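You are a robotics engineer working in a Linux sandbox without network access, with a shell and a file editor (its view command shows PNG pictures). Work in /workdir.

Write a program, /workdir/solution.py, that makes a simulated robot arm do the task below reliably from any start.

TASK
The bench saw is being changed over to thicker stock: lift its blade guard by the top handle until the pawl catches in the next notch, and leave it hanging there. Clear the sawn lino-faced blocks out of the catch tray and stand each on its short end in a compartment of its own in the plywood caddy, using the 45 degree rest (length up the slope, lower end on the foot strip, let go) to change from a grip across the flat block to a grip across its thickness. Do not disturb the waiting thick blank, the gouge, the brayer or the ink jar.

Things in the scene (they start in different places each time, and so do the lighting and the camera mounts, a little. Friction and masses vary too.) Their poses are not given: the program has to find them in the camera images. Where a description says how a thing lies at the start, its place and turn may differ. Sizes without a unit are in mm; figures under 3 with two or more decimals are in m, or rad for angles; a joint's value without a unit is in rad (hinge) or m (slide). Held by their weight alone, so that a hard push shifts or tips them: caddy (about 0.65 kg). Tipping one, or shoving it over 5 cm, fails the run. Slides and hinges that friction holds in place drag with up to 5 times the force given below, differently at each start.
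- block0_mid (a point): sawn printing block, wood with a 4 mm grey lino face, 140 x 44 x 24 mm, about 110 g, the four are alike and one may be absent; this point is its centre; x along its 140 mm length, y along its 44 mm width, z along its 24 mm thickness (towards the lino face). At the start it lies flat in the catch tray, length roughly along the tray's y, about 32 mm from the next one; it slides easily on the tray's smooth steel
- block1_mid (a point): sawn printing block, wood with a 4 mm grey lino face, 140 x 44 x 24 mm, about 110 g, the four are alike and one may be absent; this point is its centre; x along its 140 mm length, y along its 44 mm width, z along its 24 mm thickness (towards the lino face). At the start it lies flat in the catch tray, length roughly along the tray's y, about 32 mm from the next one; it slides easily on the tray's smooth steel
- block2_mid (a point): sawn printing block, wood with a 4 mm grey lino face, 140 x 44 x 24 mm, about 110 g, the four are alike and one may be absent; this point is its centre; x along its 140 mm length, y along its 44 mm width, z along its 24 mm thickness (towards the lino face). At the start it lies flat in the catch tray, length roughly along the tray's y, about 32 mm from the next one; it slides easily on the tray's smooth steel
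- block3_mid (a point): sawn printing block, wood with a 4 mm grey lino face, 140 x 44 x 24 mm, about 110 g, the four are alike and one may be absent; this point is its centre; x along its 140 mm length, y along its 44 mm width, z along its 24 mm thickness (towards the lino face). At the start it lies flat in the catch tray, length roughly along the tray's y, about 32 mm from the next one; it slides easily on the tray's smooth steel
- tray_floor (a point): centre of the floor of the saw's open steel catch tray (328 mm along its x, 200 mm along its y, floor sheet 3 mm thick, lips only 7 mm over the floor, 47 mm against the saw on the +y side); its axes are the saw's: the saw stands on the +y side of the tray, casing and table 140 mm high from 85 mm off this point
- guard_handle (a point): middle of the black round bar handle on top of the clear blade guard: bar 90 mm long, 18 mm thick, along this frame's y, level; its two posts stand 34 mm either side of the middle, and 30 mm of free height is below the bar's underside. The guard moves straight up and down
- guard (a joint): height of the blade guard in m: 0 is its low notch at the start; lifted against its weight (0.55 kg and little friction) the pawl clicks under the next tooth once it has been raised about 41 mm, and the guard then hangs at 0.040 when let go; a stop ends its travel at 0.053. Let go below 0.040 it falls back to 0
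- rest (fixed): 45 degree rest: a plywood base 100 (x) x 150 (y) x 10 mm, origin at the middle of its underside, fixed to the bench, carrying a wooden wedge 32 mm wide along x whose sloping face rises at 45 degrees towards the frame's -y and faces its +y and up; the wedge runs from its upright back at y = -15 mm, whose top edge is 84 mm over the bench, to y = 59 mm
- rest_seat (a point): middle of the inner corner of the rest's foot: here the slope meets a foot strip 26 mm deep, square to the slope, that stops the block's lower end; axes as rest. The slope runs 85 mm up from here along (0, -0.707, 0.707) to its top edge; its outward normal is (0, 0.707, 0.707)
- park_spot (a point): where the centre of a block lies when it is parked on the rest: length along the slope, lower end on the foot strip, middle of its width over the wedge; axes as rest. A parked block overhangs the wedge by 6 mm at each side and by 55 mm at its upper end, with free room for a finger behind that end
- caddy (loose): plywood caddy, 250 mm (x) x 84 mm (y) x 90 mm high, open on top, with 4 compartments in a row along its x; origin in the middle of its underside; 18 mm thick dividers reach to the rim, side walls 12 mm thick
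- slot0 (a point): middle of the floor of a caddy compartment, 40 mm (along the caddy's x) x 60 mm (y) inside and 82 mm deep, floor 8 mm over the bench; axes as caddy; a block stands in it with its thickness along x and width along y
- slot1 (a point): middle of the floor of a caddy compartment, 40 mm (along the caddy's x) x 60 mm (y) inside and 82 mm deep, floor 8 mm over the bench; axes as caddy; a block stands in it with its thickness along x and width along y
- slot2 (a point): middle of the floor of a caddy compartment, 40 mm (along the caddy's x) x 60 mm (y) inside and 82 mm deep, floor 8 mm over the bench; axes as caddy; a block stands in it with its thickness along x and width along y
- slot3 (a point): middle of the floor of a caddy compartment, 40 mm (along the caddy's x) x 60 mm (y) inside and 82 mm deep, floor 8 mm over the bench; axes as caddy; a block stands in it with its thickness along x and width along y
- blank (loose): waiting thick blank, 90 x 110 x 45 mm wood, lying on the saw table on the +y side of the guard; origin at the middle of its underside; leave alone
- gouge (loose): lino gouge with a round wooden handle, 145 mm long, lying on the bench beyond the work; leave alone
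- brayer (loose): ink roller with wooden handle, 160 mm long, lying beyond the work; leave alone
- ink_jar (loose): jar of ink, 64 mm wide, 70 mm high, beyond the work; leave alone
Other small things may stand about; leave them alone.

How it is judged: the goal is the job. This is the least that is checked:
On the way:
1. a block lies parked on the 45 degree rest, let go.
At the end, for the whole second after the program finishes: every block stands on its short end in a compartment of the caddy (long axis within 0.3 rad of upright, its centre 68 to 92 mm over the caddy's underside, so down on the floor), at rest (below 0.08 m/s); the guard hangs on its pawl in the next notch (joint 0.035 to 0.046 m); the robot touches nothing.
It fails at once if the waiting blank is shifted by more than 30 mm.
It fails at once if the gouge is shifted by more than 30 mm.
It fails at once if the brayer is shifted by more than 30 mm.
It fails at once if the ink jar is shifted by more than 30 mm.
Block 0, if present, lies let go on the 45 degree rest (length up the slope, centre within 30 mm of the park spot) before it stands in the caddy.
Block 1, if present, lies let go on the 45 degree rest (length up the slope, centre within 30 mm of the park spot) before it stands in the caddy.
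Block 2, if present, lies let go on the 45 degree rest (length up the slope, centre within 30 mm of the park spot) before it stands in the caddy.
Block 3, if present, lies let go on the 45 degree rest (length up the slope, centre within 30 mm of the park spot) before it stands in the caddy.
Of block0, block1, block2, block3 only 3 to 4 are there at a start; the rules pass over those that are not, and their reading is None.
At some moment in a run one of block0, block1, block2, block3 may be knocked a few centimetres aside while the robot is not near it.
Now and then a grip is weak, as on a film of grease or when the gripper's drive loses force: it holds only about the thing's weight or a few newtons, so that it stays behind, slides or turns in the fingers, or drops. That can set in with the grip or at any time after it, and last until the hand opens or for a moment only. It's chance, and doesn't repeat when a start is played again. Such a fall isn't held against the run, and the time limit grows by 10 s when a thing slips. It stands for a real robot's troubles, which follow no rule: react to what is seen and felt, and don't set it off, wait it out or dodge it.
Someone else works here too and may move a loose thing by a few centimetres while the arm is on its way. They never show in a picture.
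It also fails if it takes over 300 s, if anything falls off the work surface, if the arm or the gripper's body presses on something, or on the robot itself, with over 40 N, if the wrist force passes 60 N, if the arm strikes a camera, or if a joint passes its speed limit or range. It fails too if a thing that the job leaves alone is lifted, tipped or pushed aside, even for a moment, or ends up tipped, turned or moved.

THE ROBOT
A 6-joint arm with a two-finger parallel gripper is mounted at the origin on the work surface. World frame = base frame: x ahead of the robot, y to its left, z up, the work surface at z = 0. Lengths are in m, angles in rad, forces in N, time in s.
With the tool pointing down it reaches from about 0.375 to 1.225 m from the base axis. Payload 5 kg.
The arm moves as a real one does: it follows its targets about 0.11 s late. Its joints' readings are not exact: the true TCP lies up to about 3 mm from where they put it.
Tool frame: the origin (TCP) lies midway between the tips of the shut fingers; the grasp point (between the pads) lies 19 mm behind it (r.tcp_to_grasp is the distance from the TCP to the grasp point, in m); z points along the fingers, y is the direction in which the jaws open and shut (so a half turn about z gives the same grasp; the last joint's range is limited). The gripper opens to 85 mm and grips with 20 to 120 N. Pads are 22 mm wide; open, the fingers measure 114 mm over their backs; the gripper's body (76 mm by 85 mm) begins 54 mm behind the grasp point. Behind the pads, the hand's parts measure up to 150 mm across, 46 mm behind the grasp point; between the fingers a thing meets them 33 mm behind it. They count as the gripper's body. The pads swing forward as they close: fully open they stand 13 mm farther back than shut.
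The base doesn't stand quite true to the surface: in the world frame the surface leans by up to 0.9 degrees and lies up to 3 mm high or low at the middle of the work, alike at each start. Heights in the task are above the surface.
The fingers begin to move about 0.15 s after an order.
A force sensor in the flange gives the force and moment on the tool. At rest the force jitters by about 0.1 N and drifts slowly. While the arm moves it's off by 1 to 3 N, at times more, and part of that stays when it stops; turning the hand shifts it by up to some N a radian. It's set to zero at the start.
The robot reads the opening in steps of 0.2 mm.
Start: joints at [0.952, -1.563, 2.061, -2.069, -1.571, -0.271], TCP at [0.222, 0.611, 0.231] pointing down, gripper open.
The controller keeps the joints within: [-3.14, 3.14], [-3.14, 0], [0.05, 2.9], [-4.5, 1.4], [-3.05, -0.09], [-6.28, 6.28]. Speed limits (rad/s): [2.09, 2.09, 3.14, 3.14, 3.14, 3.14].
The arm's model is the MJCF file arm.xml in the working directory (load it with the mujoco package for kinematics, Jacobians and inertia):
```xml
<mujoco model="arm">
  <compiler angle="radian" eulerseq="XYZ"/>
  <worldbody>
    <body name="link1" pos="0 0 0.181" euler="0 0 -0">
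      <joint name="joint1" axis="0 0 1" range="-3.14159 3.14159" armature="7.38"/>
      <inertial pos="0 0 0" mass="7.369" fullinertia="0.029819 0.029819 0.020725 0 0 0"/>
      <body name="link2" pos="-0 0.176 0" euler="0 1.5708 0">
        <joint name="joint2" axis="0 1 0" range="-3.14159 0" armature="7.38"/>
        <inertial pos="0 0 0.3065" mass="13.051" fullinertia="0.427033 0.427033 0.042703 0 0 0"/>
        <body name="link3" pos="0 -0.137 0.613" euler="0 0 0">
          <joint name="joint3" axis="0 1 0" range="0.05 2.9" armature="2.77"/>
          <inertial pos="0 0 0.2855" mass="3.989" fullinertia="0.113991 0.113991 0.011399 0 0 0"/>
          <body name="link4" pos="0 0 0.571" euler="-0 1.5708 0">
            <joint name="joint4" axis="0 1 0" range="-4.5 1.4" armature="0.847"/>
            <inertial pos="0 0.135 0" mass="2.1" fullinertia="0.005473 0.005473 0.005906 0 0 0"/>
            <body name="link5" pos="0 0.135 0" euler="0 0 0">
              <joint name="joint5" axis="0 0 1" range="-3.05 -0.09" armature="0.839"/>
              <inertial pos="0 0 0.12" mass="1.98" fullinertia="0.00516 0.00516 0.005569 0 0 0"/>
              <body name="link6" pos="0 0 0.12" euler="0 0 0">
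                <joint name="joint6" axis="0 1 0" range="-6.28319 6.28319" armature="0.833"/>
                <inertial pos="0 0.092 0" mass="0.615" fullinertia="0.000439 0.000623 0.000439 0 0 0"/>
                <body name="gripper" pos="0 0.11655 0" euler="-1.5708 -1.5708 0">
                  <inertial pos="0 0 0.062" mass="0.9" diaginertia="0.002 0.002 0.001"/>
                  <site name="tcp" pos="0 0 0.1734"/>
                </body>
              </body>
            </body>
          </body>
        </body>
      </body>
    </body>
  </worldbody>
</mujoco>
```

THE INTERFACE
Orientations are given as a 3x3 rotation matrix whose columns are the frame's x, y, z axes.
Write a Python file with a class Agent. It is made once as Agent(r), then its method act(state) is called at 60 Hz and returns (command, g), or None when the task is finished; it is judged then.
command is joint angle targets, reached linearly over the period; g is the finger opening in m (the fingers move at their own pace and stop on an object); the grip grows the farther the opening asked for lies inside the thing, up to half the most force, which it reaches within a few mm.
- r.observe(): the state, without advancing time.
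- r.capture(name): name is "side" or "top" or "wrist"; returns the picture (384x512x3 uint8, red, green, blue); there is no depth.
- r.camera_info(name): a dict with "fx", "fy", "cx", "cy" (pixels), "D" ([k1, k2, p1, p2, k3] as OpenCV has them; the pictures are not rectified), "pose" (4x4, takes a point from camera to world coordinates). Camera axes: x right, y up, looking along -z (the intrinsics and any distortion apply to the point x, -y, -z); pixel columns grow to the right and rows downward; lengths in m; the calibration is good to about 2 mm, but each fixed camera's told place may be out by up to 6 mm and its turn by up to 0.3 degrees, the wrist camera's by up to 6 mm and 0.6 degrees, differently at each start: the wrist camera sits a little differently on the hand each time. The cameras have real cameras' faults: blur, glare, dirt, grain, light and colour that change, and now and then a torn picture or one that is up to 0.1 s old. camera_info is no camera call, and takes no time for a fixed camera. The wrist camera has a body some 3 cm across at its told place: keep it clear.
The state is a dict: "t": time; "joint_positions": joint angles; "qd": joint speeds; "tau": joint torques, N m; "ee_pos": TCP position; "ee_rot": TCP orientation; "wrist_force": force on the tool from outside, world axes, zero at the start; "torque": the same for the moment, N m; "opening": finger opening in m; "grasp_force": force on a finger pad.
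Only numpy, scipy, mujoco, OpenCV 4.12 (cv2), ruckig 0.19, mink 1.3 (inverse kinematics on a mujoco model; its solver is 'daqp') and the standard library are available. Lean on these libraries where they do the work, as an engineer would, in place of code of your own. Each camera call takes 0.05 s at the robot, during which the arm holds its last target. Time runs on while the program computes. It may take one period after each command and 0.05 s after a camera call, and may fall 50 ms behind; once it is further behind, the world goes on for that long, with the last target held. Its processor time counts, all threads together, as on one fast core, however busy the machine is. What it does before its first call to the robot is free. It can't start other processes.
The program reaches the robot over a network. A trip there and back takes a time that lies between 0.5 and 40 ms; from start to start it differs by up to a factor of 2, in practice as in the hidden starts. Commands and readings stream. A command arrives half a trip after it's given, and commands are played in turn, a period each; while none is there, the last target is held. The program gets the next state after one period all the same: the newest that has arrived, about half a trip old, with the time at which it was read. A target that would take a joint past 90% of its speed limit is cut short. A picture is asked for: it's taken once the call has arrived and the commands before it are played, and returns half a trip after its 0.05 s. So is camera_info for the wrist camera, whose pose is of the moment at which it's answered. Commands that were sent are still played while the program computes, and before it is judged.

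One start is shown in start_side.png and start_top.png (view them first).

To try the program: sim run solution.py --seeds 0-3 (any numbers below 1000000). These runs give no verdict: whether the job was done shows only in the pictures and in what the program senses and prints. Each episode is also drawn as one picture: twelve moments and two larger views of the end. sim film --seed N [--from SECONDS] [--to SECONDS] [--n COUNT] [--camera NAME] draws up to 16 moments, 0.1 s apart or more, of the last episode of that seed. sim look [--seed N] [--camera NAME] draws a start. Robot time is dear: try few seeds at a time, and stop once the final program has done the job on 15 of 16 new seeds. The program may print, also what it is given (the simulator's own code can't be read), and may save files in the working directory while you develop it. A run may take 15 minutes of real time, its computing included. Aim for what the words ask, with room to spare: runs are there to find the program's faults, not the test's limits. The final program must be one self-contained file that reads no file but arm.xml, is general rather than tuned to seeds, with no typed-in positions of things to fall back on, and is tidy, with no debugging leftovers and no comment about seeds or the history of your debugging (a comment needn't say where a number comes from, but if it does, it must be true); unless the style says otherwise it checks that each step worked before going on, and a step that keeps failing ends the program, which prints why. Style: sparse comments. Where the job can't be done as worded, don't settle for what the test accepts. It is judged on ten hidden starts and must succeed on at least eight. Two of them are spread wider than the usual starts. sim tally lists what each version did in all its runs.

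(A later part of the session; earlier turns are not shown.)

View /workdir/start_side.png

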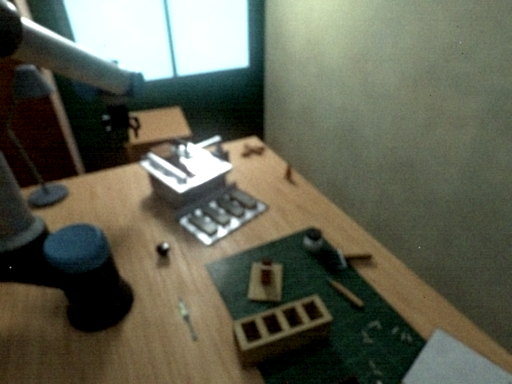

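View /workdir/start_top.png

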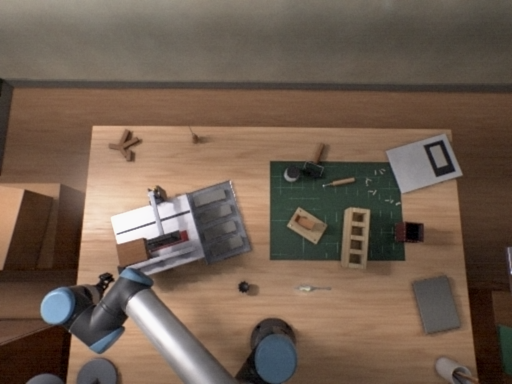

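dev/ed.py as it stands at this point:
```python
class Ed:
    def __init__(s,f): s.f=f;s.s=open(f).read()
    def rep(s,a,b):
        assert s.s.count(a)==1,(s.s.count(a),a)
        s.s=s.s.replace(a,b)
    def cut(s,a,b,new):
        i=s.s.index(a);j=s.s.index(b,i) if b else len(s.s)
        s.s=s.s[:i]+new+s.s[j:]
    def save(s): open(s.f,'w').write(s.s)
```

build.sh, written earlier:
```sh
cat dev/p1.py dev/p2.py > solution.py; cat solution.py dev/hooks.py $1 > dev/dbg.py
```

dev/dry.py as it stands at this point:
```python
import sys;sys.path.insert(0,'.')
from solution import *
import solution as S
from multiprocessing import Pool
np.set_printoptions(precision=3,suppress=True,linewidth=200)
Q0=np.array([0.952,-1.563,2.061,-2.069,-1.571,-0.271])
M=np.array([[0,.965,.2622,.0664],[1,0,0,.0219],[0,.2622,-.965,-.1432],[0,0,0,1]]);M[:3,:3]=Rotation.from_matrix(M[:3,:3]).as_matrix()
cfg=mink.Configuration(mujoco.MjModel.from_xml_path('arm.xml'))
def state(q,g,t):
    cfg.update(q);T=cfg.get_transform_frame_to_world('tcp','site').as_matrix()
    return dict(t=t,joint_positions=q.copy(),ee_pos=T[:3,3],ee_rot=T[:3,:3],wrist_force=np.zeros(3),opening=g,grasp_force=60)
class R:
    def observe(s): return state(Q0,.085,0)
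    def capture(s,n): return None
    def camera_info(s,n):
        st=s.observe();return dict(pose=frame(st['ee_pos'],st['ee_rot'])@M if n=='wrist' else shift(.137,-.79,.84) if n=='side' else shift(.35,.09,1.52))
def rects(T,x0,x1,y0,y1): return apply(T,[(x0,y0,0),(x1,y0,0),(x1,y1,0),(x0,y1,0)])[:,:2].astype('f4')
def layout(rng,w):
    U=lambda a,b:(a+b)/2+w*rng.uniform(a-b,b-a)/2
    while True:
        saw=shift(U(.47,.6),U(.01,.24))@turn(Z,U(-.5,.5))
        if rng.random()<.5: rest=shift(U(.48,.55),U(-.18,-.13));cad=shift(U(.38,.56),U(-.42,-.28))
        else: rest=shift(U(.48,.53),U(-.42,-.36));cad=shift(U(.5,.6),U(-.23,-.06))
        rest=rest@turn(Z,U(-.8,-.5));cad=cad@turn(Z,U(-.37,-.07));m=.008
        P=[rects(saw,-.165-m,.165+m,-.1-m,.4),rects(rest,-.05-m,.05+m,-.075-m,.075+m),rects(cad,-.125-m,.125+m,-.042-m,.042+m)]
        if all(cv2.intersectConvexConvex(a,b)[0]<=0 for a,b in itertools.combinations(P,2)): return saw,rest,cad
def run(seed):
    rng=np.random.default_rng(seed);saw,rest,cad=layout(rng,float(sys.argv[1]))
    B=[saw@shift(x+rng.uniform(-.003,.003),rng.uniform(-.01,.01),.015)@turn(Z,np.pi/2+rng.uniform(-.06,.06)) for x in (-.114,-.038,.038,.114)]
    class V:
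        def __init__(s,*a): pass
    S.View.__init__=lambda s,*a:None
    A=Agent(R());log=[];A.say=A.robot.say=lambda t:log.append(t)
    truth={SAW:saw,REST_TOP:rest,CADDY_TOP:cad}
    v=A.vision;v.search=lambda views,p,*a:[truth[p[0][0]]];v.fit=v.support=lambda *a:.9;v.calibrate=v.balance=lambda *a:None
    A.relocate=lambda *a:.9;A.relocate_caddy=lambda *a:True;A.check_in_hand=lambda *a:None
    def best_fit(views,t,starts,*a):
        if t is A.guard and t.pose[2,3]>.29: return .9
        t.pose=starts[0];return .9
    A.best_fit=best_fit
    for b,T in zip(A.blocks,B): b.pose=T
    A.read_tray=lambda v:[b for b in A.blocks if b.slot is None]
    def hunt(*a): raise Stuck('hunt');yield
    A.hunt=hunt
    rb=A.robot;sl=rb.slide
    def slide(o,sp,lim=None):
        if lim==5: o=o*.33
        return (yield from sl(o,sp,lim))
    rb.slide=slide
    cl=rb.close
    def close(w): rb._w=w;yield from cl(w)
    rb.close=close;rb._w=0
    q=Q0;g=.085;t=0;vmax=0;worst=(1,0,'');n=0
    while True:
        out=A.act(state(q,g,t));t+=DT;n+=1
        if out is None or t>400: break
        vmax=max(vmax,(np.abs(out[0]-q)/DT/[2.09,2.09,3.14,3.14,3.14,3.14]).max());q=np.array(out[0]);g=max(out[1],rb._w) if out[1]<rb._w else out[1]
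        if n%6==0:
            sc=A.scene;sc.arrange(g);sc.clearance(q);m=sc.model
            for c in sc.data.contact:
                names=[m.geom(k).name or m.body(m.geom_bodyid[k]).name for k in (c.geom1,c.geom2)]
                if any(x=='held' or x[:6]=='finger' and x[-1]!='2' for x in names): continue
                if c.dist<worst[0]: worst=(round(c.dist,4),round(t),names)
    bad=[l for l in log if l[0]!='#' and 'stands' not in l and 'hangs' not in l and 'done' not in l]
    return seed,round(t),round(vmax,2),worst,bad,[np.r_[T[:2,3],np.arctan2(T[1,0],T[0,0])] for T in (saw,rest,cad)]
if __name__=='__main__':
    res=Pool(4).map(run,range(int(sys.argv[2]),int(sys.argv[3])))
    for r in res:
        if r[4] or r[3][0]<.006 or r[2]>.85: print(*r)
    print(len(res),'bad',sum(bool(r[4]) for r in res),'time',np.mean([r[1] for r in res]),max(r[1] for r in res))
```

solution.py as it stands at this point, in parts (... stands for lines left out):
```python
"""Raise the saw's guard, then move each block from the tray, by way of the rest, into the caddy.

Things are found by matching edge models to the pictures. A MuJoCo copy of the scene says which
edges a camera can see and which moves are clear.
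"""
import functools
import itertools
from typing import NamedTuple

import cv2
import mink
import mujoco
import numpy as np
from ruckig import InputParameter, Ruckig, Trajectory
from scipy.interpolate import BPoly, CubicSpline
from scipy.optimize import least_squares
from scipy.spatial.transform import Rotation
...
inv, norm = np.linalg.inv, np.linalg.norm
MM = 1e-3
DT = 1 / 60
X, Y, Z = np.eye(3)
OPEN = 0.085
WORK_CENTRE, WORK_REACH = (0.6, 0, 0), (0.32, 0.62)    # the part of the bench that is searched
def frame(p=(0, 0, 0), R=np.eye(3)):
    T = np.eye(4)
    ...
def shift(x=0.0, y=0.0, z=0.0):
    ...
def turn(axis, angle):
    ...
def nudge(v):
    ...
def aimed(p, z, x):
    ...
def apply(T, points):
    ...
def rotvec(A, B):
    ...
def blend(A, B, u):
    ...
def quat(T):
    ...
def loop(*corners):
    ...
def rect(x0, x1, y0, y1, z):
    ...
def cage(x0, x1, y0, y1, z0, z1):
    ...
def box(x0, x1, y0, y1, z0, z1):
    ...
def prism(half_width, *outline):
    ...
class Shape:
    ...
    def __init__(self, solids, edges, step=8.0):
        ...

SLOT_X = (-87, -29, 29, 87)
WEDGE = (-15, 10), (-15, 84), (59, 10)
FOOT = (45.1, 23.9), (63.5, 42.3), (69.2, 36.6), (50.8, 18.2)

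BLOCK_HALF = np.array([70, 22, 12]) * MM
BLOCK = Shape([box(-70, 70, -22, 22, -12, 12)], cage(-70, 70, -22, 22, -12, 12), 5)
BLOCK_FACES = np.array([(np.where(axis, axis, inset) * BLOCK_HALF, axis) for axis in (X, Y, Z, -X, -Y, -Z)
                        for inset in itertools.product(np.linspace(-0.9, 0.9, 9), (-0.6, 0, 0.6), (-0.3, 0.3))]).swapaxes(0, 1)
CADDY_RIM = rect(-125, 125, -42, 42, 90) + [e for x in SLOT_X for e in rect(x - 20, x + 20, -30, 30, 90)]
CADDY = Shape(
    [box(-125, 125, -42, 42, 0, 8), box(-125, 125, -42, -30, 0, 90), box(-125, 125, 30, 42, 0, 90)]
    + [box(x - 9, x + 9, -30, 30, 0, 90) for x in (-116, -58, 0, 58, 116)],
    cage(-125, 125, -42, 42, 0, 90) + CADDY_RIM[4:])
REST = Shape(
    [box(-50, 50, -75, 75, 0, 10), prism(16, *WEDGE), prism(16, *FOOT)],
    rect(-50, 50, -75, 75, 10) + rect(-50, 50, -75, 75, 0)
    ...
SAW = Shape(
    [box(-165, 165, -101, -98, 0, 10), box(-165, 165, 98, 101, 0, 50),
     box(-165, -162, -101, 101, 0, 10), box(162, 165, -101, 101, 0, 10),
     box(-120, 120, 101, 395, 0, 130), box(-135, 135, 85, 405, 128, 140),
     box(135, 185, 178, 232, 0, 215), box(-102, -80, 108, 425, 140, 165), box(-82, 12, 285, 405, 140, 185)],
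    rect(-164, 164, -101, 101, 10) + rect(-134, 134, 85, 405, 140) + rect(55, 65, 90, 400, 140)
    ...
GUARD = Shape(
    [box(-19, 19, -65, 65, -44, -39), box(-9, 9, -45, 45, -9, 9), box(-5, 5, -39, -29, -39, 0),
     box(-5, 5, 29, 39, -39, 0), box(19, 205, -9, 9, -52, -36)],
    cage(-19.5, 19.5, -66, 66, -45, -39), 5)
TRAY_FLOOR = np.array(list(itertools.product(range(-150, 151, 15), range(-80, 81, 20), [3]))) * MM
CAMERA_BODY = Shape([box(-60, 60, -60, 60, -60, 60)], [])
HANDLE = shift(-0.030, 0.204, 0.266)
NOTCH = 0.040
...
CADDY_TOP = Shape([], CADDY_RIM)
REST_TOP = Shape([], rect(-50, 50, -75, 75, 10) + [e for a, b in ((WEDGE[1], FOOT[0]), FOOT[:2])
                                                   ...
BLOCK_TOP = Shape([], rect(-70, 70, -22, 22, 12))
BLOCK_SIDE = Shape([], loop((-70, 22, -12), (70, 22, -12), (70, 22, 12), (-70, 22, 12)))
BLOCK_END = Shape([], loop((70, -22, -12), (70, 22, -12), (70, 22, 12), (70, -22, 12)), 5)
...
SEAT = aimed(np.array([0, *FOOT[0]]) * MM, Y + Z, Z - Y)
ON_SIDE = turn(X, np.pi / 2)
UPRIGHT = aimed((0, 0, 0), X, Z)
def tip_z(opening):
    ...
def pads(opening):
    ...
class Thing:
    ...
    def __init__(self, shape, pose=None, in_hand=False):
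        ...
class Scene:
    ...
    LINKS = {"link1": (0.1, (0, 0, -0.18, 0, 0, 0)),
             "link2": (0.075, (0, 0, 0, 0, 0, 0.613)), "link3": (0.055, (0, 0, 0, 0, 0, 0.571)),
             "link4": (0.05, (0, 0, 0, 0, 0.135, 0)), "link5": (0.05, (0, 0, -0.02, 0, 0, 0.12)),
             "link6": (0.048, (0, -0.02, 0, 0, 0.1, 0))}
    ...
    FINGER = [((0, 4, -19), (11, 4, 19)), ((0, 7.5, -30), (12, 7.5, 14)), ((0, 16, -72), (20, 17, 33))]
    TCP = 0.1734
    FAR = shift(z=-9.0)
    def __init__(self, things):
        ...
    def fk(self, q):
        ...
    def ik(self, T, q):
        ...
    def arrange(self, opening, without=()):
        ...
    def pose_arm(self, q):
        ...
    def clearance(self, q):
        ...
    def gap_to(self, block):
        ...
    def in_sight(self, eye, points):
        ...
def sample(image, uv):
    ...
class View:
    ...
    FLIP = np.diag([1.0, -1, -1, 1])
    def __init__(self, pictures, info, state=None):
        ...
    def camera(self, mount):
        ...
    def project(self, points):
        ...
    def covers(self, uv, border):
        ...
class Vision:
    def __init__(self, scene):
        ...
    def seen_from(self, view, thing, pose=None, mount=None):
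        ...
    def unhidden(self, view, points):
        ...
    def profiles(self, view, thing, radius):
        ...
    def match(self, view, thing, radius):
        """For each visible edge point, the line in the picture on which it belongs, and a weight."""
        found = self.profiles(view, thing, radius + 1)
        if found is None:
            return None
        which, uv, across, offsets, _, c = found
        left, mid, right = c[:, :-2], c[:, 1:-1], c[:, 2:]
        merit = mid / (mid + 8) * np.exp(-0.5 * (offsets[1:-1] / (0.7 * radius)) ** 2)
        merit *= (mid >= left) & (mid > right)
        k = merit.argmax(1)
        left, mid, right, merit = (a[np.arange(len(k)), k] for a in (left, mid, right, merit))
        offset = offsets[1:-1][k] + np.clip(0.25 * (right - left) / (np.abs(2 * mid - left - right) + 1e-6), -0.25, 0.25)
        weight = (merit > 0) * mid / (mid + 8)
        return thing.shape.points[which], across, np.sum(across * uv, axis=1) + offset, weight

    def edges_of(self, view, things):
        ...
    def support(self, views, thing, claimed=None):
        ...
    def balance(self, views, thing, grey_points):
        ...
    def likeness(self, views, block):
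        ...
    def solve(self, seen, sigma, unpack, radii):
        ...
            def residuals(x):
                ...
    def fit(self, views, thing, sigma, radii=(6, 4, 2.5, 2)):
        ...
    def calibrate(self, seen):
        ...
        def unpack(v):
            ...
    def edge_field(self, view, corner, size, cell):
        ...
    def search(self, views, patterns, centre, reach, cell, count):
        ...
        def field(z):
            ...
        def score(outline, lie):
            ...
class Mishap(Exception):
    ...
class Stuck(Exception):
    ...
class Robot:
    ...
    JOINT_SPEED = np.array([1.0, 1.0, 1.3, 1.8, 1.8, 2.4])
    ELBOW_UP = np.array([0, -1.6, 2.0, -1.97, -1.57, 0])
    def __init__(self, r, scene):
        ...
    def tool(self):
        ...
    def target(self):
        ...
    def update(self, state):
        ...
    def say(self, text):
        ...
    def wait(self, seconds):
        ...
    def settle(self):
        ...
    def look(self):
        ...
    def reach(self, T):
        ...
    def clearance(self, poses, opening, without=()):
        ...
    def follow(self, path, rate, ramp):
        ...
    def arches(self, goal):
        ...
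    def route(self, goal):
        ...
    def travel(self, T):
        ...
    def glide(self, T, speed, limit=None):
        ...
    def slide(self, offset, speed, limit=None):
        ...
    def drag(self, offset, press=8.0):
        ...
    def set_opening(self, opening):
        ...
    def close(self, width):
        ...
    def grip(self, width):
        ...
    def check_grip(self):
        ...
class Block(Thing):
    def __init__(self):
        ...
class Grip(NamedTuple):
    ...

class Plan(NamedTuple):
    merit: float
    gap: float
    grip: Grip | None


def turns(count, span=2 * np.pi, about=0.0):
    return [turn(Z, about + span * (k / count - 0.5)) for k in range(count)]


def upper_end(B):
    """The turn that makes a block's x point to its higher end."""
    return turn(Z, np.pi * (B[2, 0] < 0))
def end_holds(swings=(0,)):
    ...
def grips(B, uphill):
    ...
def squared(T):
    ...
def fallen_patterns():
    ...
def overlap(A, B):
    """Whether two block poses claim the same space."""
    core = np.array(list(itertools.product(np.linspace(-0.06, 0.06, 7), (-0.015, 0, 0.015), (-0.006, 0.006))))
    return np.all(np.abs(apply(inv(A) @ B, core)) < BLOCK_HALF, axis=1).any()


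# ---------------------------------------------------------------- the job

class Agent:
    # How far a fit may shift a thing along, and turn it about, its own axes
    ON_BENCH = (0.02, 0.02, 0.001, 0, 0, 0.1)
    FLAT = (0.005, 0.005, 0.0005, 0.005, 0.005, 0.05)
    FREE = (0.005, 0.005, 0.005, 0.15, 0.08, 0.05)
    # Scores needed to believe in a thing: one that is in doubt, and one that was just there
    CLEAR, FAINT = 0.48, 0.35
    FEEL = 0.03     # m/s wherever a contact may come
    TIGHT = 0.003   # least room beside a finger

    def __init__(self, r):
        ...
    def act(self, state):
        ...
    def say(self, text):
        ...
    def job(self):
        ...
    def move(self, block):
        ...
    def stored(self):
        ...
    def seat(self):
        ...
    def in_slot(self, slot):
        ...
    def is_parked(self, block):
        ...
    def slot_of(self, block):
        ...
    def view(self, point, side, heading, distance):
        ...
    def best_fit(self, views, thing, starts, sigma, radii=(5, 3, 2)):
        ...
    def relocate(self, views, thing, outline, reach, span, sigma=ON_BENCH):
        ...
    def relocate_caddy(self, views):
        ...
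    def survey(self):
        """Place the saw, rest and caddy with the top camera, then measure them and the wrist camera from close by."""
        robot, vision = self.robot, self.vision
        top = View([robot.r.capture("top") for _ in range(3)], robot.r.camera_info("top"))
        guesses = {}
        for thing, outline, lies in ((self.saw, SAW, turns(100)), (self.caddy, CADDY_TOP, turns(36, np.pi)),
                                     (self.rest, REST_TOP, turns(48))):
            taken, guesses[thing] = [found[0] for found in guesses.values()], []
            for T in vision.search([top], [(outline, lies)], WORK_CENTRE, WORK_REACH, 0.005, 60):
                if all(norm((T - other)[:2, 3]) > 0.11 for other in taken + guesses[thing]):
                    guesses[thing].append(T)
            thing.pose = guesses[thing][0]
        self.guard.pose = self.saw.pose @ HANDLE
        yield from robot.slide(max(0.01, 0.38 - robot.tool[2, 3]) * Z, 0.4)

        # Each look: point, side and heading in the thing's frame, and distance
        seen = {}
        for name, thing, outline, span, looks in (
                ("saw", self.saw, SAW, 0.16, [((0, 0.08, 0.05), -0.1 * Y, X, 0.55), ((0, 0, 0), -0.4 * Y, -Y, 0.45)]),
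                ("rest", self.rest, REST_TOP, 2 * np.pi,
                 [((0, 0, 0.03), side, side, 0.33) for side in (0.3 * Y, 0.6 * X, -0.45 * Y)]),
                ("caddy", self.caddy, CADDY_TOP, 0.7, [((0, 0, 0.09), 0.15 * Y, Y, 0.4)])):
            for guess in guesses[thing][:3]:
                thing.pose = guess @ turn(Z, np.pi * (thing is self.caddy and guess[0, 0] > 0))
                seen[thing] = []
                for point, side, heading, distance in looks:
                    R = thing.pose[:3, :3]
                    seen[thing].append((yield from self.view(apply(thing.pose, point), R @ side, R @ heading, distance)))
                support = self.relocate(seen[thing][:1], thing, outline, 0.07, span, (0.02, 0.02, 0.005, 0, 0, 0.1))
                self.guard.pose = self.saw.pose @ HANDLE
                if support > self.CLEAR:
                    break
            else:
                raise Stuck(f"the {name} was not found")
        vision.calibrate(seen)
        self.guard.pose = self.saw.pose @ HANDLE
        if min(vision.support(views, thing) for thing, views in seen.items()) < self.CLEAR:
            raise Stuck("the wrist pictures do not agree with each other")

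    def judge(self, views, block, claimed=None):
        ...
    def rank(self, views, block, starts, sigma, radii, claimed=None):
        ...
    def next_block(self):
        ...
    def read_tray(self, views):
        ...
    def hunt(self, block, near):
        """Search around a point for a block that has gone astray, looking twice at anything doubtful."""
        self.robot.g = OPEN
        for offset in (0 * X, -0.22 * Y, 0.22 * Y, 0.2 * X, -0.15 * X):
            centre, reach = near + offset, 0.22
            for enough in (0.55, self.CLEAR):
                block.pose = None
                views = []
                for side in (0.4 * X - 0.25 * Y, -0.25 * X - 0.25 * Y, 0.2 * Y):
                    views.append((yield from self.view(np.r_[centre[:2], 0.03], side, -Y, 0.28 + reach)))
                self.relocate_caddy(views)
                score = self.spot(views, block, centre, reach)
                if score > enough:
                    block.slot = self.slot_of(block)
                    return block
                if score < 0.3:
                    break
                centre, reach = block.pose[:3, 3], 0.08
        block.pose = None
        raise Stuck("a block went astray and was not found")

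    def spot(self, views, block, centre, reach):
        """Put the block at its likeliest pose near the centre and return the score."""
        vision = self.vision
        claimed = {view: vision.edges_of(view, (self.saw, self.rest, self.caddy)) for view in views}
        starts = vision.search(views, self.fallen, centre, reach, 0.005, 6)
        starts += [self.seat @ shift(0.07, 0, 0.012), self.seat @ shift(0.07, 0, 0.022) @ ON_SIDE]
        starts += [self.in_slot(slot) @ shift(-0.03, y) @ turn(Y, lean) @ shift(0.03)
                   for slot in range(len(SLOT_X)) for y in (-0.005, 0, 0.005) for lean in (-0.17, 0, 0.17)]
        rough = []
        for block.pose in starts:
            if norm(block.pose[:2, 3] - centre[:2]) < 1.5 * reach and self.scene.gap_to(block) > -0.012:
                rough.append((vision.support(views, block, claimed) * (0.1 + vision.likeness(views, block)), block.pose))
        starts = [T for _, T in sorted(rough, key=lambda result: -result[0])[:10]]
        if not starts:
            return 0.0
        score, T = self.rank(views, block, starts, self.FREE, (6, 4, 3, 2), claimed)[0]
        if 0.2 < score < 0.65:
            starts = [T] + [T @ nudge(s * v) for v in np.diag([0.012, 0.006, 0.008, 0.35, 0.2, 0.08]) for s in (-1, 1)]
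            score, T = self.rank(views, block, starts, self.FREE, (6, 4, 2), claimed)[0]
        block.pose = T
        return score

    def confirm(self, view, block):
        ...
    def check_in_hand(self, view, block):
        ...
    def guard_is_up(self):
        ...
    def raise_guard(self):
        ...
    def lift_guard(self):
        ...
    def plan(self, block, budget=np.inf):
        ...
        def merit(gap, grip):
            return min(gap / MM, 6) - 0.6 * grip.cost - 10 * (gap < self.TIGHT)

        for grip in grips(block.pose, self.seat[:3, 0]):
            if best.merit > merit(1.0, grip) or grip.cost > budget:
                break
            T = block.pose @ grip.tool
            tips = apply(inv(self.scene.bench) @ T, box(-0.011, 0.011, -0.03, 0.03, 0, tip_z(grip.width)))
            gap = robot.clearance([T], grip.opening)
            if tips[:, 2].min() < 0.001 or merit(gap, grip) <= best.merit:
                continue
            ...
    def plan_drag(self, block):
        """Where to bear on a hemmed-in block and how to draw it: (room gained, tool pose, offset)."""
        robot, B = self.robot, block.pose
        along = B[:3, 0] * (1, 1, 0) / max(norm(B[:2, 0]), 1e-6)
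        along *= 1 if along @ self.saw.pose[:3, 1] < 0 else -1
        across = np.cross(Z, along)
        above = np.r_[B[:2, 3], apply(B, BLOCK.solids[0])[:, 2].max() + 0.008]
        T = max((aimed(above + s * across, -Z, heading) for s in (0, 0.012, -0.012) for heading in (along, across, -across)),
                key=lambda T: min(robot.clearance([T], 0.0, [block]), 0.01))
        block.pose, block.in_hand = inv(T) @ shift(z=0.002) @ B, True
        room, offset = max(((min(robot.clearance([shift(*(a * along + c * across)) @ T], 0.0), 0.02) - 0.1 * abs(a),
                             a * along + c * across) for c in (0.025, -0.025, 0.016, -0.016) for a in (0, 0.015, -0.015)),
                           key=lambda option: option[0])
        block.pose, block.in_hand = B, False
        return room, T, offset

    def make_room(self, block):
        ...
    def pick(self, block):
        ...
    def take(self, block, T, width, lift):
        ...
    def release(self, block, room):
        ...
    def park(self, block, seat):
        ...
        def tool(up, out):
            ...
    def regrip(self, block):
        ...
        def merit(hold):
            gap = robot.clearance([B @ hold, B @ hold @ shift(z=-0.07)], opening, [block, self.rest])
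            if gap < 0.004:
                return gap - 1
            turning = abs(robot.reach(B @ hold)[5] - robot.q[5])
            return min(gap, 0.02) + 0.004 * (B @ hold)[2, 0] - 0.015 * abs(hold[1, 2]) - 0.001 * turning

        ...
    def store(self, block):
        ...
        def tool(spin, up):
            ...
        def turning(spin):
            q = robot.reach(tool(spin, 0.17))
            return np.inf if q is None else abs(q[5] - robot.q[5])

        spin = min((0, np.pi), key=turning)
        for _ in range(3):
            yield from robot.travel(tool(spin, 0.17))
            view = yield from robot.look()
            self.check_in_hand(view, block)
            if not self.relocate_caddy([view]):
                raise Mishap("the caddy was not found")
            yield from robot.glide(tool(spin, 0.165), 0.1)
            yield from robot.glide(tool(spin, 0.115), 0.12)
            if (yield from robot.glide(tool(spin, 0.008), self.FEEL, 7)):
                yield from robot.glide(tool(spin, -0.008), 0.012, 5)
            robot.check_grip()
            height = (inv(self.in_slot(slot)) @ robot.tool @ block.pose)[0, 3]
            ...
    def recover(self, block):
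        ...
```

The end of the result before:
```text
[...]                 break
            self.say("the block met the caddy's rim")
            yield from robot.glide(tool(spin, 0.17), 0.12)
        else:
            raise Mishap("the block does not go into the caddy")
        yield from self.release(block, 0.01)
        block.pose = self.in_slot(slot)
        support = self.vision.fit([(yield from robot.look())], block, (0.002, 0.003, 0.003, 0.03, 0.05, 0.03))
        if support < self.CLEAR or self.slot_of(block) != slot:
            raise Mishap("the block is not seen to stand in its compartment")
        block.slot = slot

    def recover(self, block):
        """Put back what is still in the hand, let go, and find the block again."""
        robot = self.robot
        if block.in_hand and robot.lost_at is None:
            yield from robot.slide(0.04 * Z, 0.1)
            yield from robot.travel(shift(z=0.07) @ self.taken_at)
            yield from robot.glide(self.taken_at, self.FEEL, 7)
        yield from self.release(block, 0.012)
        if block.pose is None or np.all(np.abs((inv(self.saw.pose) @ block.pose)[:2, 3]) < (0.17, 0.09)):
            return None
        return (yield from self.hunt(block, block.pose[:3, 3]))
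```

```bash
cd /workdir; python3 - <<'E'
import sys,re;sys.path.insert(0,'dev')
from ed import Ed
e=Ed('dev/p2.py')
e.rep("def turns(count, span=2 * np.pi, about=0.0):\n    return [turn(Z, about + span","def turns(count, span=2 * np.pi):\n    return [turn(Z, span")
e.rep('''                for side in (0.4 * X - 0.25 * Y, -0.25 * X - 0.25 * Y, 0.2 * Y):
                    views.append((yield from self.view(np.r_[centre[:2], 0.03], side, -Y, 0.28 + reach)))
''','''                for side in (0.4 * X - 0.25 * Y, -0.25 * X - 0.25 * Y, 0.2 * Y):
                    with contextlib.suppress(Mishap):
                        views.append((yield from self.view(np.r_[centre[:2], 0.03], side, -Y, 0.28 + reach)))
                if len(views) < 2:
                    break
''')
e.rep("min(gap, 0.02) + 0.004 * (B @ hold)[2, 0]","min(gap, 0.014) + 0.004 * (B @ hold)[2, 0]")
e.rep('''            if not self.relocate_caddy([view]):
                raise Mishap("the caddy was not found")
            yield from robot.glide(tool(spin, 0.165), 0.1)
''','''            if not self.relocate_caddy([view]):
                heading = robot.tool[:3, 0] * (1, 1, 0)
                view = yield from self.view(apply(self.caddy.pose, 0.09 * Z), 0.2 * heading, heading, 0.48)
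                if not self.relocate_caddy([view]):
                    raise Mishap("the caddy was not found")
                yield from robot.travel(tool(spin, 0.17))
            yield from robot.glide(tool(spin, 0.165), 0.1)
''')
e.rep('''                    R = thing.pose[:3, :3]
                    seen[thing].append((yield from self.view(apply(thing.pose, point), R @ side, R @ heading, distance)))
''','''                    R = thing.pose[:3, :3]
                    view = yield from self.view(apply(thing.pose, point), R @ side, R @ heading, distance)
                    seen[thing].append(view)
''')
e.rep('''                rough.append((vision.support(views, block, claimed) * (0.1 + vision.likeness(views, block)), block.pose))
''','''                score = vision.support(views, block, claimed) * (0.1 + vision.likeness(views, block))
                rough.append((score, block.pose))
''')
e.cut("        T = max((aimed(above","        block.pose, block.in_hand = B, False",'''        presses = [aimed(above + s * across, -Z, x) for s in (0, 0.012, -0.012) for x in (along, across, -across)]
        T = max(presses, key=lambda T: min(robot.clearance([T], 0.0, [block]), 0.01))
        block.pose, block.in_hand = inv(T) @ shift(z=0.002) @ B, True
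        offsets = [a * along + c * across for c in (0.025, -0.025, 0.016, -0.016) for a in (0, 0.015, -0.015)]
        room = [min(robot.clearance([shift(*v) @ T], 0.0), 0.02) - 0.1 * abs(v @ along) for v in offsets]
''')
e.rep("return room, T, offset","return max(room), T, offsets[np.argmax(room)]")
e.save()
e=Ed('dev/p1.py')
e.rep("import functools","import contextlib\nimport functools")
e.rep('''BLOCK_FACES = np.array([(np.where(axis, axis, inset) * BLOCK_HALF, axis) for axis in (X, Y, Z, -X, -Y, -Z)
                        for inset in itertools.product(np.linspace(-0.9, 0.9, 9), (-0.6, 0, 0.6), (-0.3, 0.3))]).swapaxes(0, 1)''','''BLOCK_FACES = np.array([    # points on the faces, and their normals
    (np.where(axis, axis, inset) * BLOCK_HALF, axis) for axis in (X, Y, Z, -X, -Y, -Z)
    for inset in itertools.product(np.linspace(-0.9, 0.9, 9), (-0.6, 0, 0.6), (-0.3, 0.3))]).swapaxes(0, 1)''')
e.rep('''        offset = offsets[1:-1][k] + np.clip(0.25 * (right - left) / (np.abs(2 * mid - left - right) + 1e-6), -0.25, 0.25)''','''        offset = offsets[1:-1][k] + 0.25 * np.clip((right - left) / (np.abs(2 * mid - left - right) + 1e-6), -1, 1)''')
e.save()
E
sh dev/build.sh; awk 'length>120{print FILENAME":"FNR": "length}' solution.py
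sed -i 's/r\[3\]\[0\]<.006/r[3][0]<-.003/' dev/dry.py; export OMP_NUM_THREADS=1 OPENBLAS_NUM_THREADS=1; python3 dev/dry.py 1.0 0 24; python3 dev/dry.py 1.8 200 300; sim run solution.py --seeds 100-103
```

```text
14 137 0.76 (-0.004, 136, ['finger12', 'thing6']) [] [array([0.53 , 0.215, 0.051]), array([ 0.527, -0.178, -0.753]), array([ 0.408, -0.298, -0.361])]
24 bad 0 time 136.08333333333334 138
285 137 0.76 (-0.004, 137, ['finger-12', 'thing6']) [] [array([ 0.422,  0.245, -0.303]), array([ 0.457, -0.156, -0.478]), array([ 0.357, -0.318, -0.03 ])]
296 138 0.76 (-0.004, 137, ['finger-12', 'thing6']) [] [array([0.451, 0.132, 0.37 ]), array([ 0.521, -0.176, -0.76 ]), array([ 0.362, -0.293, -0.258])]
100 bad 0 time 135.79 140
seed 100: ran (167.05 s, 5.22 s of it while the program computed)
  peaks (forces smoothed over 0.04 s; joint_speed as a share of its limit): {'wrist_N': 15.46, 'joint_speed': 0.76}; upsets: ['block3 knocked at 8.7 s']
  printed:
     27.4 s  the guard hangs in the next notch
     61.6 s  a block stands in compartment 3
     96.3 s  a block stands in compartment 2
    131.0 s  a block stands in compartment 1
    165.6 s  a block stands in compartment 0
    165.6 s  done: 4 blocks stand in the caddy
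seed 101: ran (132.23 s, 4.54 s of it while the program computed)
  peaks (forces smoothed over 0.04 s; joint_speed as a share of its limit): {'wrist_N': 17.41, 'joint_speed': 0.76}; upsets: ['block0 knocked at 35.3 s']
  printed:
     25.0 s  the guard hangs in the next notch
     58.9 s  a block stands in compartment 0
     92.4 s  a block stands in compartment 1
    115.2 s  the grip is weak, taking hold again
    127.0 s  a block stands in compartment 3
    129.9 s  done: 3 blocks stand in the caddy
seed 102: ran (179.17 s, 6.35 s of it while the program computed)
  peaks (forces smoothed over 0.04 s; joint_speed as a share of its limit): {'wrist_N': 24.0, 'joint_speed': 0.76}; upsets: ['caddy was moved 26 mm at 6.1 s', 'block2 knocked at 11.6 s']
  printed:
     28.1 s  the guard hangs in the next notch
     62.8 s  a block stands in compartment 0
     97.1 s  a block stands in compartment 1
    108.8 s  recovering: there was no room for the fingers
    143.8 s  a block stands in compartment 3
    177.7 s  a block stands in compartment 2
    177.7 s  done: 4 blocks stand in the caddy
seed 103: ran (132.36 s, 5.5 s of it while the program computed)
  peaks (forces smoothed over 0.04 s; joint_speed as a share of its limit): {'wrist_N': 17.96, 'joint_speed': 0.76}; upsets: ['caddy was moved 18 mm at 6.2 s', 'block2 knocked at 25.0 s']
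  printed:
     24.9 s  the guard hangs in the next notch
     59.3 s  a block stands in compartment 3
     93.1 s  a block stands in compartment 2
    126.4 s  a block stands in compartment 0
    129.5 s  done: 3 blocks stand in the caddy
seed 100 drawn, picture: /workdir/pics/film_26_100.png
seed 101 drawn, picture: /workdir/pics/film_26_101.png
seed 102 drawn, picture: /workdir/pics/film_26_102.png
seed 103 drawn, picture: /workdir/pics/film_26_103.png
4 run
```

```bash
cd /workdir; cat > dev/ends.py <<'E'
import sys,glob,os,cv2,numpy as np
rows=[]
for s in sys.argv[1:]:
    f=max(glob.glob(f'pics/film_*_{s}.png'),key=os.path.getmtime);im=cv2.imread(f)
    a=cv2.resize(im[510:675,1000:1200],None,fx=2.4,fy=2.4,interpolation=cv2.INTER_CUBIC)[:390]
    b=cv2.resize(im[815:1010,720:1120],None,fx=2,fy=2,interpolation=cv2.INTER_CUBIC)
    c=cv2.resize(im[675:1125,:600],(520,390))
    r=np.hstack([a,b,c]);cv2.putText(r,s,(5,25),0,.9,(0,255,255),2);rows.append(r)
cv2.imwrite('m.png',np.vstack(rows))
E
python3 dev/ends.py 100 101 102 103; sim film --seed 100 --from 18 --to 52 --n 16 --camera side
```

View /workdir/m.png

```text
picture: /workdir/pics/part_1_100.png
```

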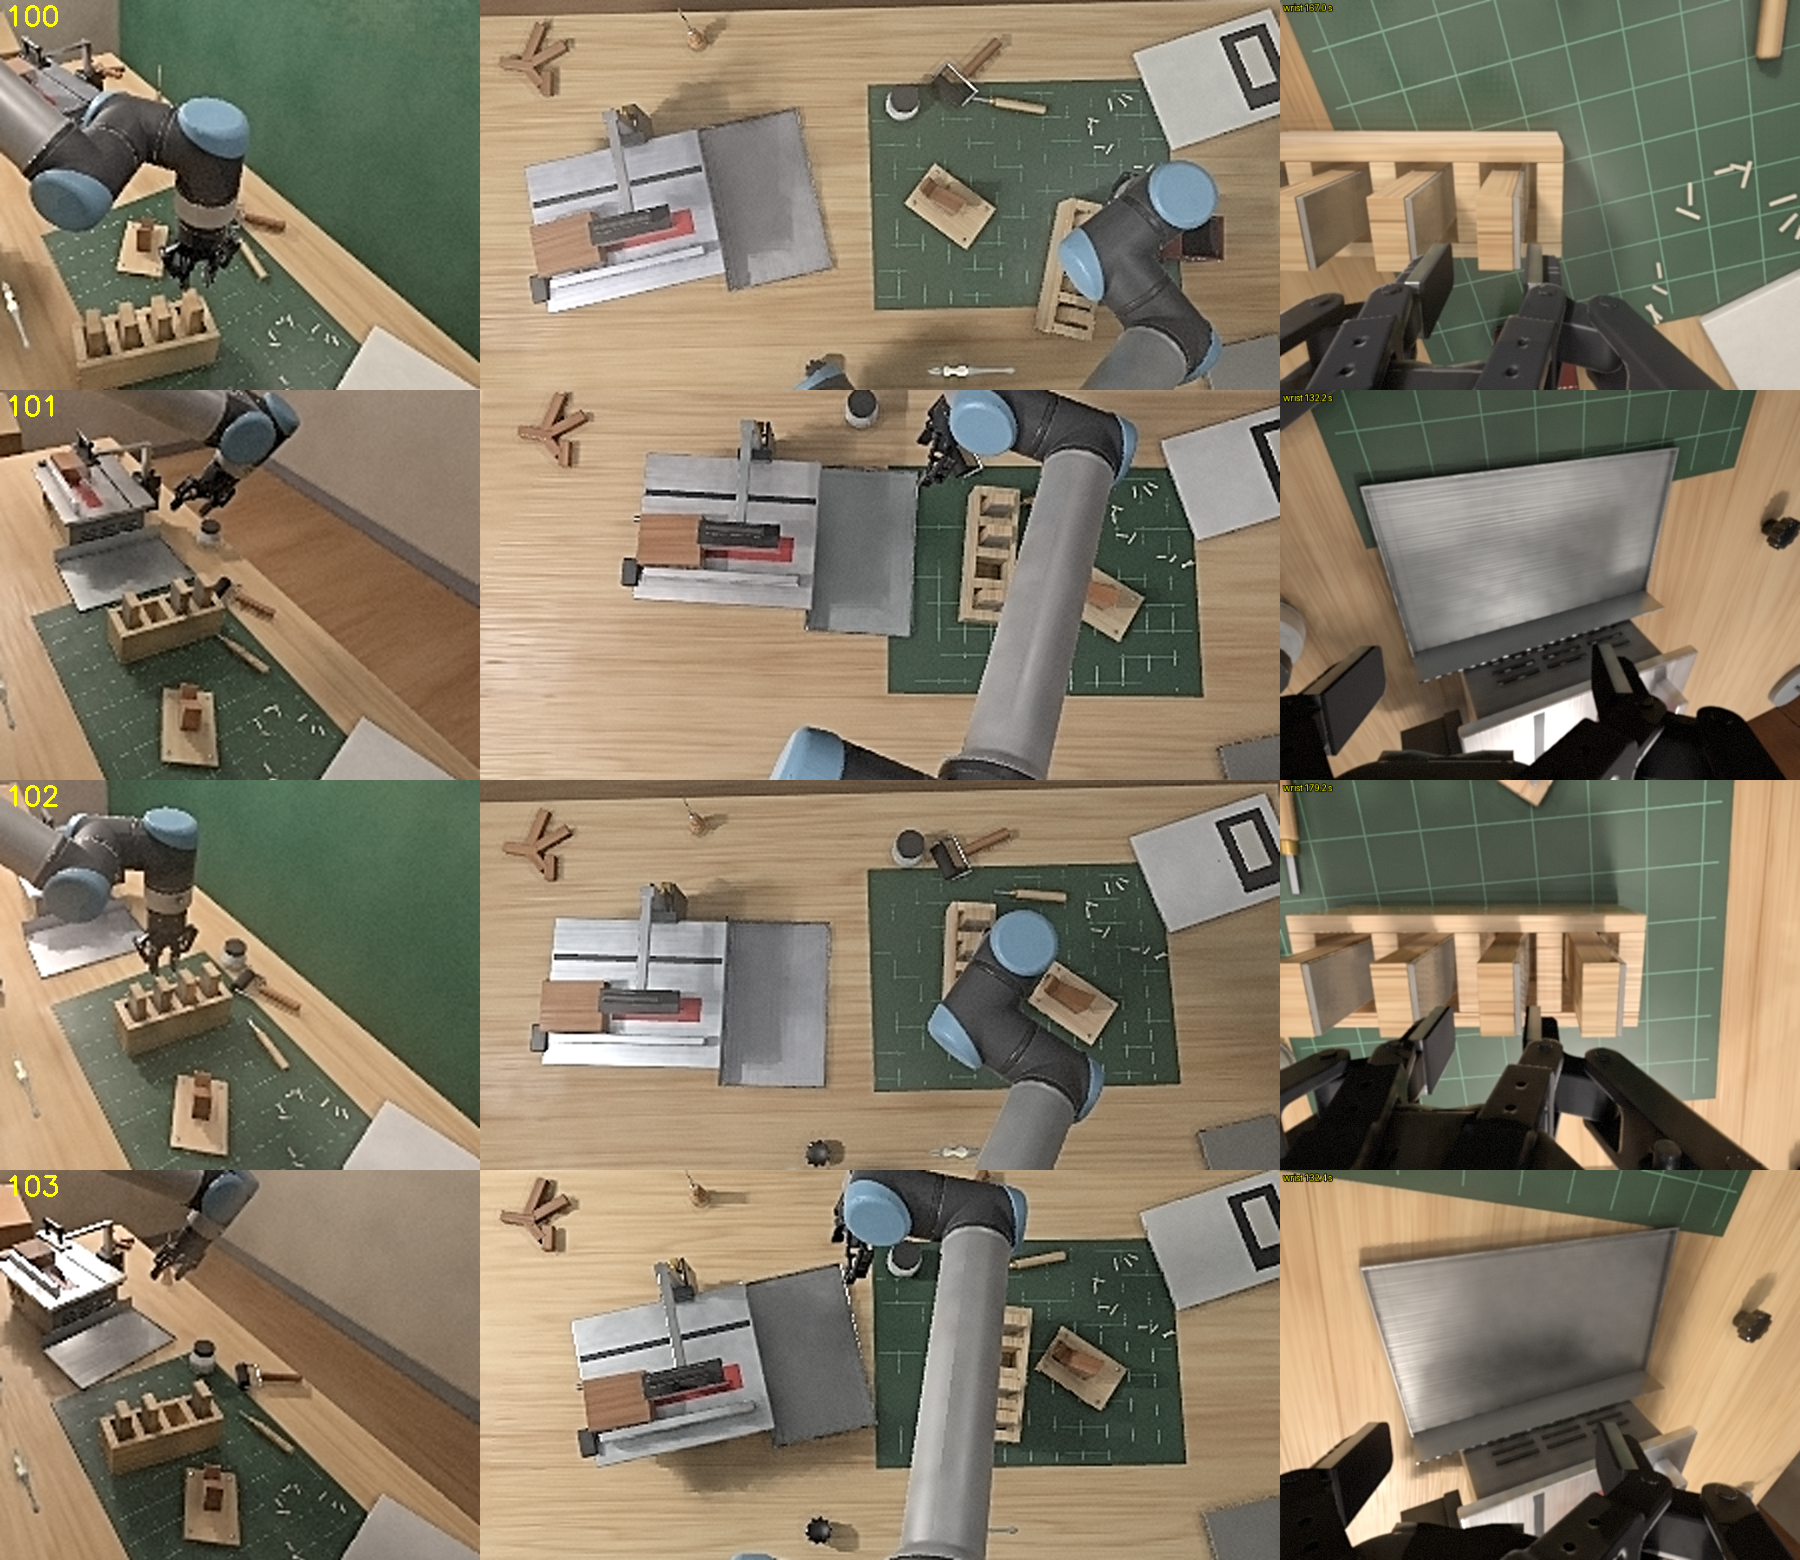

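```bash
cd /workdir; python3 - <<'E'
import sys,re;sys.path.insert(0,'dev')
from ed import Ed
e=Ed('dev/p2.py')
e.rep('''            gap = robot.clearance([T], grip.opening)
            if tips[:, 2].min() < 0.001 or merit(gap, grip) <= best.merit:
''','''            if tips[:, 2].min() < 0.001 or (T @ self.scene.mount)[2, 3] < self.CAMERA_FLOOR:
                continue
            gap = robot.clearance([T], grip.opening)
            if merit(gap, grip) <= best.merit:
''')
e.rep("    TIGHT = 0.003   # least room beside a finger\n","    TIGHT = 0.003   # least room beside a finger\n    CAMERA_FLOOR = 0.105    # keeps the wrist camera's body above the ink jar\n")
e.save()
E
cat >> dev/drop.py <<'E'
del Agent.raise_guard
_C = Agent
class Agent(_C):
    _g = 1; _t = None
    def act(self, st):
        if self._g and self.robot.width and self.robot.width < 0.02:
            self._t = self._t or st['t']
            if st['t'] > self._t + 0.9:
                self._g = 0; self._open = 25; self._w = 0.035; print('   FORCED GUARD SLIP', st['t'])
        return _C.act(self, st)
PDROP = 0.3; TMAX = 290
E
sh dev/build.sh dev/drop.py; sim run dev/dbg.py --seeds 14-17 | cut -c1-200
```

```text
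seed 14: ran (193.27 s, 8.03 s of it while the program computed)
  peaks (forces smoothed over 0.04 s; joint_speed as a share of its limit): {'wrist_N': 15.77, 'joint_speed': 0.76}; upsets: ['block3 knocked at 72.5 s']
  printed:
    data/r_223782_3850.pkl
       FORCED GUARD SLIP 20.45
     21.2 s  [8] at the guard: it slipped out of the fingers
     36.4 s  [11] the guard hangs in the next notch
     71.5 s  [19] a block stands in compartment 0
    106.7 s  [27] a block stands in compartment 1
       FORCED DROP 117.8 [0.5424 0.2042 0.0802]
    119.1 s  [31] recovering: it slipped out of the fingers
    156.6 s  [40] a block stands in compartment 2
    191.7 s  [48] a block stands in compartment 3
    191.7 s  [48] done: 4 blocks stand in the caddy
    bench [ 0.0013  0.0003  1.     -0.0028] z@.6 -0.0020457929335595273
seed 15: ran (263.14 s, 15.99 s of it while the program computed)
  peaks (forces smoothed over 0.04 s; joint_speed as a share of its limit): {'wrist_N': 21.56, 'joint_speed': 0.76}; upsets: ['block2 knocked at 37.6 s']
  printed:
    data/r_223782_ce07.pkl
       FORCED GUARD SLIP 20.7917
     21.5 s  [8] at the guard: it slipped out of the fingers
     37.7 s  [11] the guard hangs in the next notch
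     72.5 s  [19] a block stands in compartment 3
       FORCED DROP 96.9 [ 0.5146 -0.3923  0.174 ]
     98.4 s  [26] recovering: it slipped out of the fingers
    136.4 s  [35] a block stands in compartment 2
    147.7 s  [37] recovering: there was no room for the fingers
       FORCED DROP 159.6 [ 0.6515 -0.1656  0.2162]
    160.6 s  [41] recovering: it slipped out of the fingers
       FORCED DROP 174.2 [ 0.6603 -0.4235  0.0631]
    175.5 s  [46] recovering: it slipped out of the fingers
       FORCED DROP 190.7 [ 0.5586 -0.3902  0.1373]
    191.3 s  [51] recovering: it slipped out of the fingers
    227.6 s  [60] a block stands in compartment 1
    261.6 s  [68] a block stands in compartment 0
    261.6 s  [68] done: 4 blocks stand in the caddy
    bench [ 0.0004  0.0034  1.     -0.0025] z@.6 -0.002248102488029659
seed 16: ran (220.67 s, 16.11 s of it while the program computed)
  peaks (forces smoothed over 0.04 s; joint_speed as a share of its limit): {'wrist_N': 19.0, 'joint_speed': 0.76}; upsets: ['caddy was moved 20 mm at 6.3 s']
  printed:
    data/r_223782_abad.pkl
       FORCED GUARD SLIP 20.8083
     21.6 s  [8] at the guard: it slipped out of the fingers
     36.7 s  [11] the guard hangs in the next notch
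       FORCED DROP 46.8 [0.6811 0.0507 0.0509]
     48.6 s  [15] recovering: it slipped out of the fingers
       FORCED DROP 61.1 [ 0.5112 -0.3788  0.135 ]
     62.1 s  [19] recovering: it slipped out of the fingers
       FORCED DROP 76.8 [ 0.5095 -0.3846  0.1155]
     77.4 s  [24] recovering: it slipped out of the fingers
       FORCED DROP 92.6 [ 0.5026 -0.4044  0.1597]
     94.4 s  [30] recovering: it slipped out of the fingers
    132.0 s  [39] a block stands in compartment 0
       FORCED DROP 142.8 [ 0.6114 -0.2448  0.2732]
    143.7 s  [43] recovering: it slipped out of the fingers
    181.1 s  [52] a block stands in compartment 3
    215.1 s  [60] a block stands in compartment 1
    218.1 s  [62] done: 3 blocks stand in the caddy
    bench [ 0.0033  0.0018  1.     -0.0031] z@.6 -0.0010762290759156715
seed 17: ran (89.47 s, 8.57 s of it while the program computed)
  peaks (forces smoothed over 0.04 s; joint_speed as a share of its limit): {'wrist_N': 13.05, 'joint_speed': 0.76}; upsets: ['block2 knocked at 48.2 s']
  printed:
    data/r_223782_8d3d.pkl
       FORCED GUARD SLIP 20.8333
     21.6 s  [8] at the guard: it slipped out of the fingers
     36.8 s  [11] the guard hangs in the next notch
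       FORCED DROP 48.0 [0.6588 0.0619 0.1079]
     49.3 s  [15] recovering: it slipped out of the fingers
     69.6 s  [22] recovering: there is no clear way for the arm
       FORCED DROP 70.1 [ 0.6497 -0.1177  0.0785]
     70.2 s  [22] recovering: there is no clear way for the arm
     70.9 s  [22] recovering: there is no clear way for the arm
     84.2 s  [26] recovering: there is no clear way for the arm
     84.9 s  [26] recovering: there is no clear way for the arm
     85.5 s  [26] recovering: there is no clear way for the arm
     86.2 s  [26] recovering: there is no clear way for the arm
     86.9 s  [26] recovering: there is no clear way for the arm
     87.5 s  [26] recovering: there is no clear way for the arm
     88.2 s  [26] giving up: there is no clear way for the arm
    bench [ 0.0037  0.0012  1.     -0.0035] z@.6 -0.001234743733427155
seed 14 drawn, picture: /workdir/pics/film_30_14.png
seed 15 drawn, picture: /workdir/pics/film_30_15.png
seed 16 drawn, picture: /workdir/pics/film_30_16.png
seed 17 drawn, picture: /workdir/pics/film_30_17.png
4 run
```

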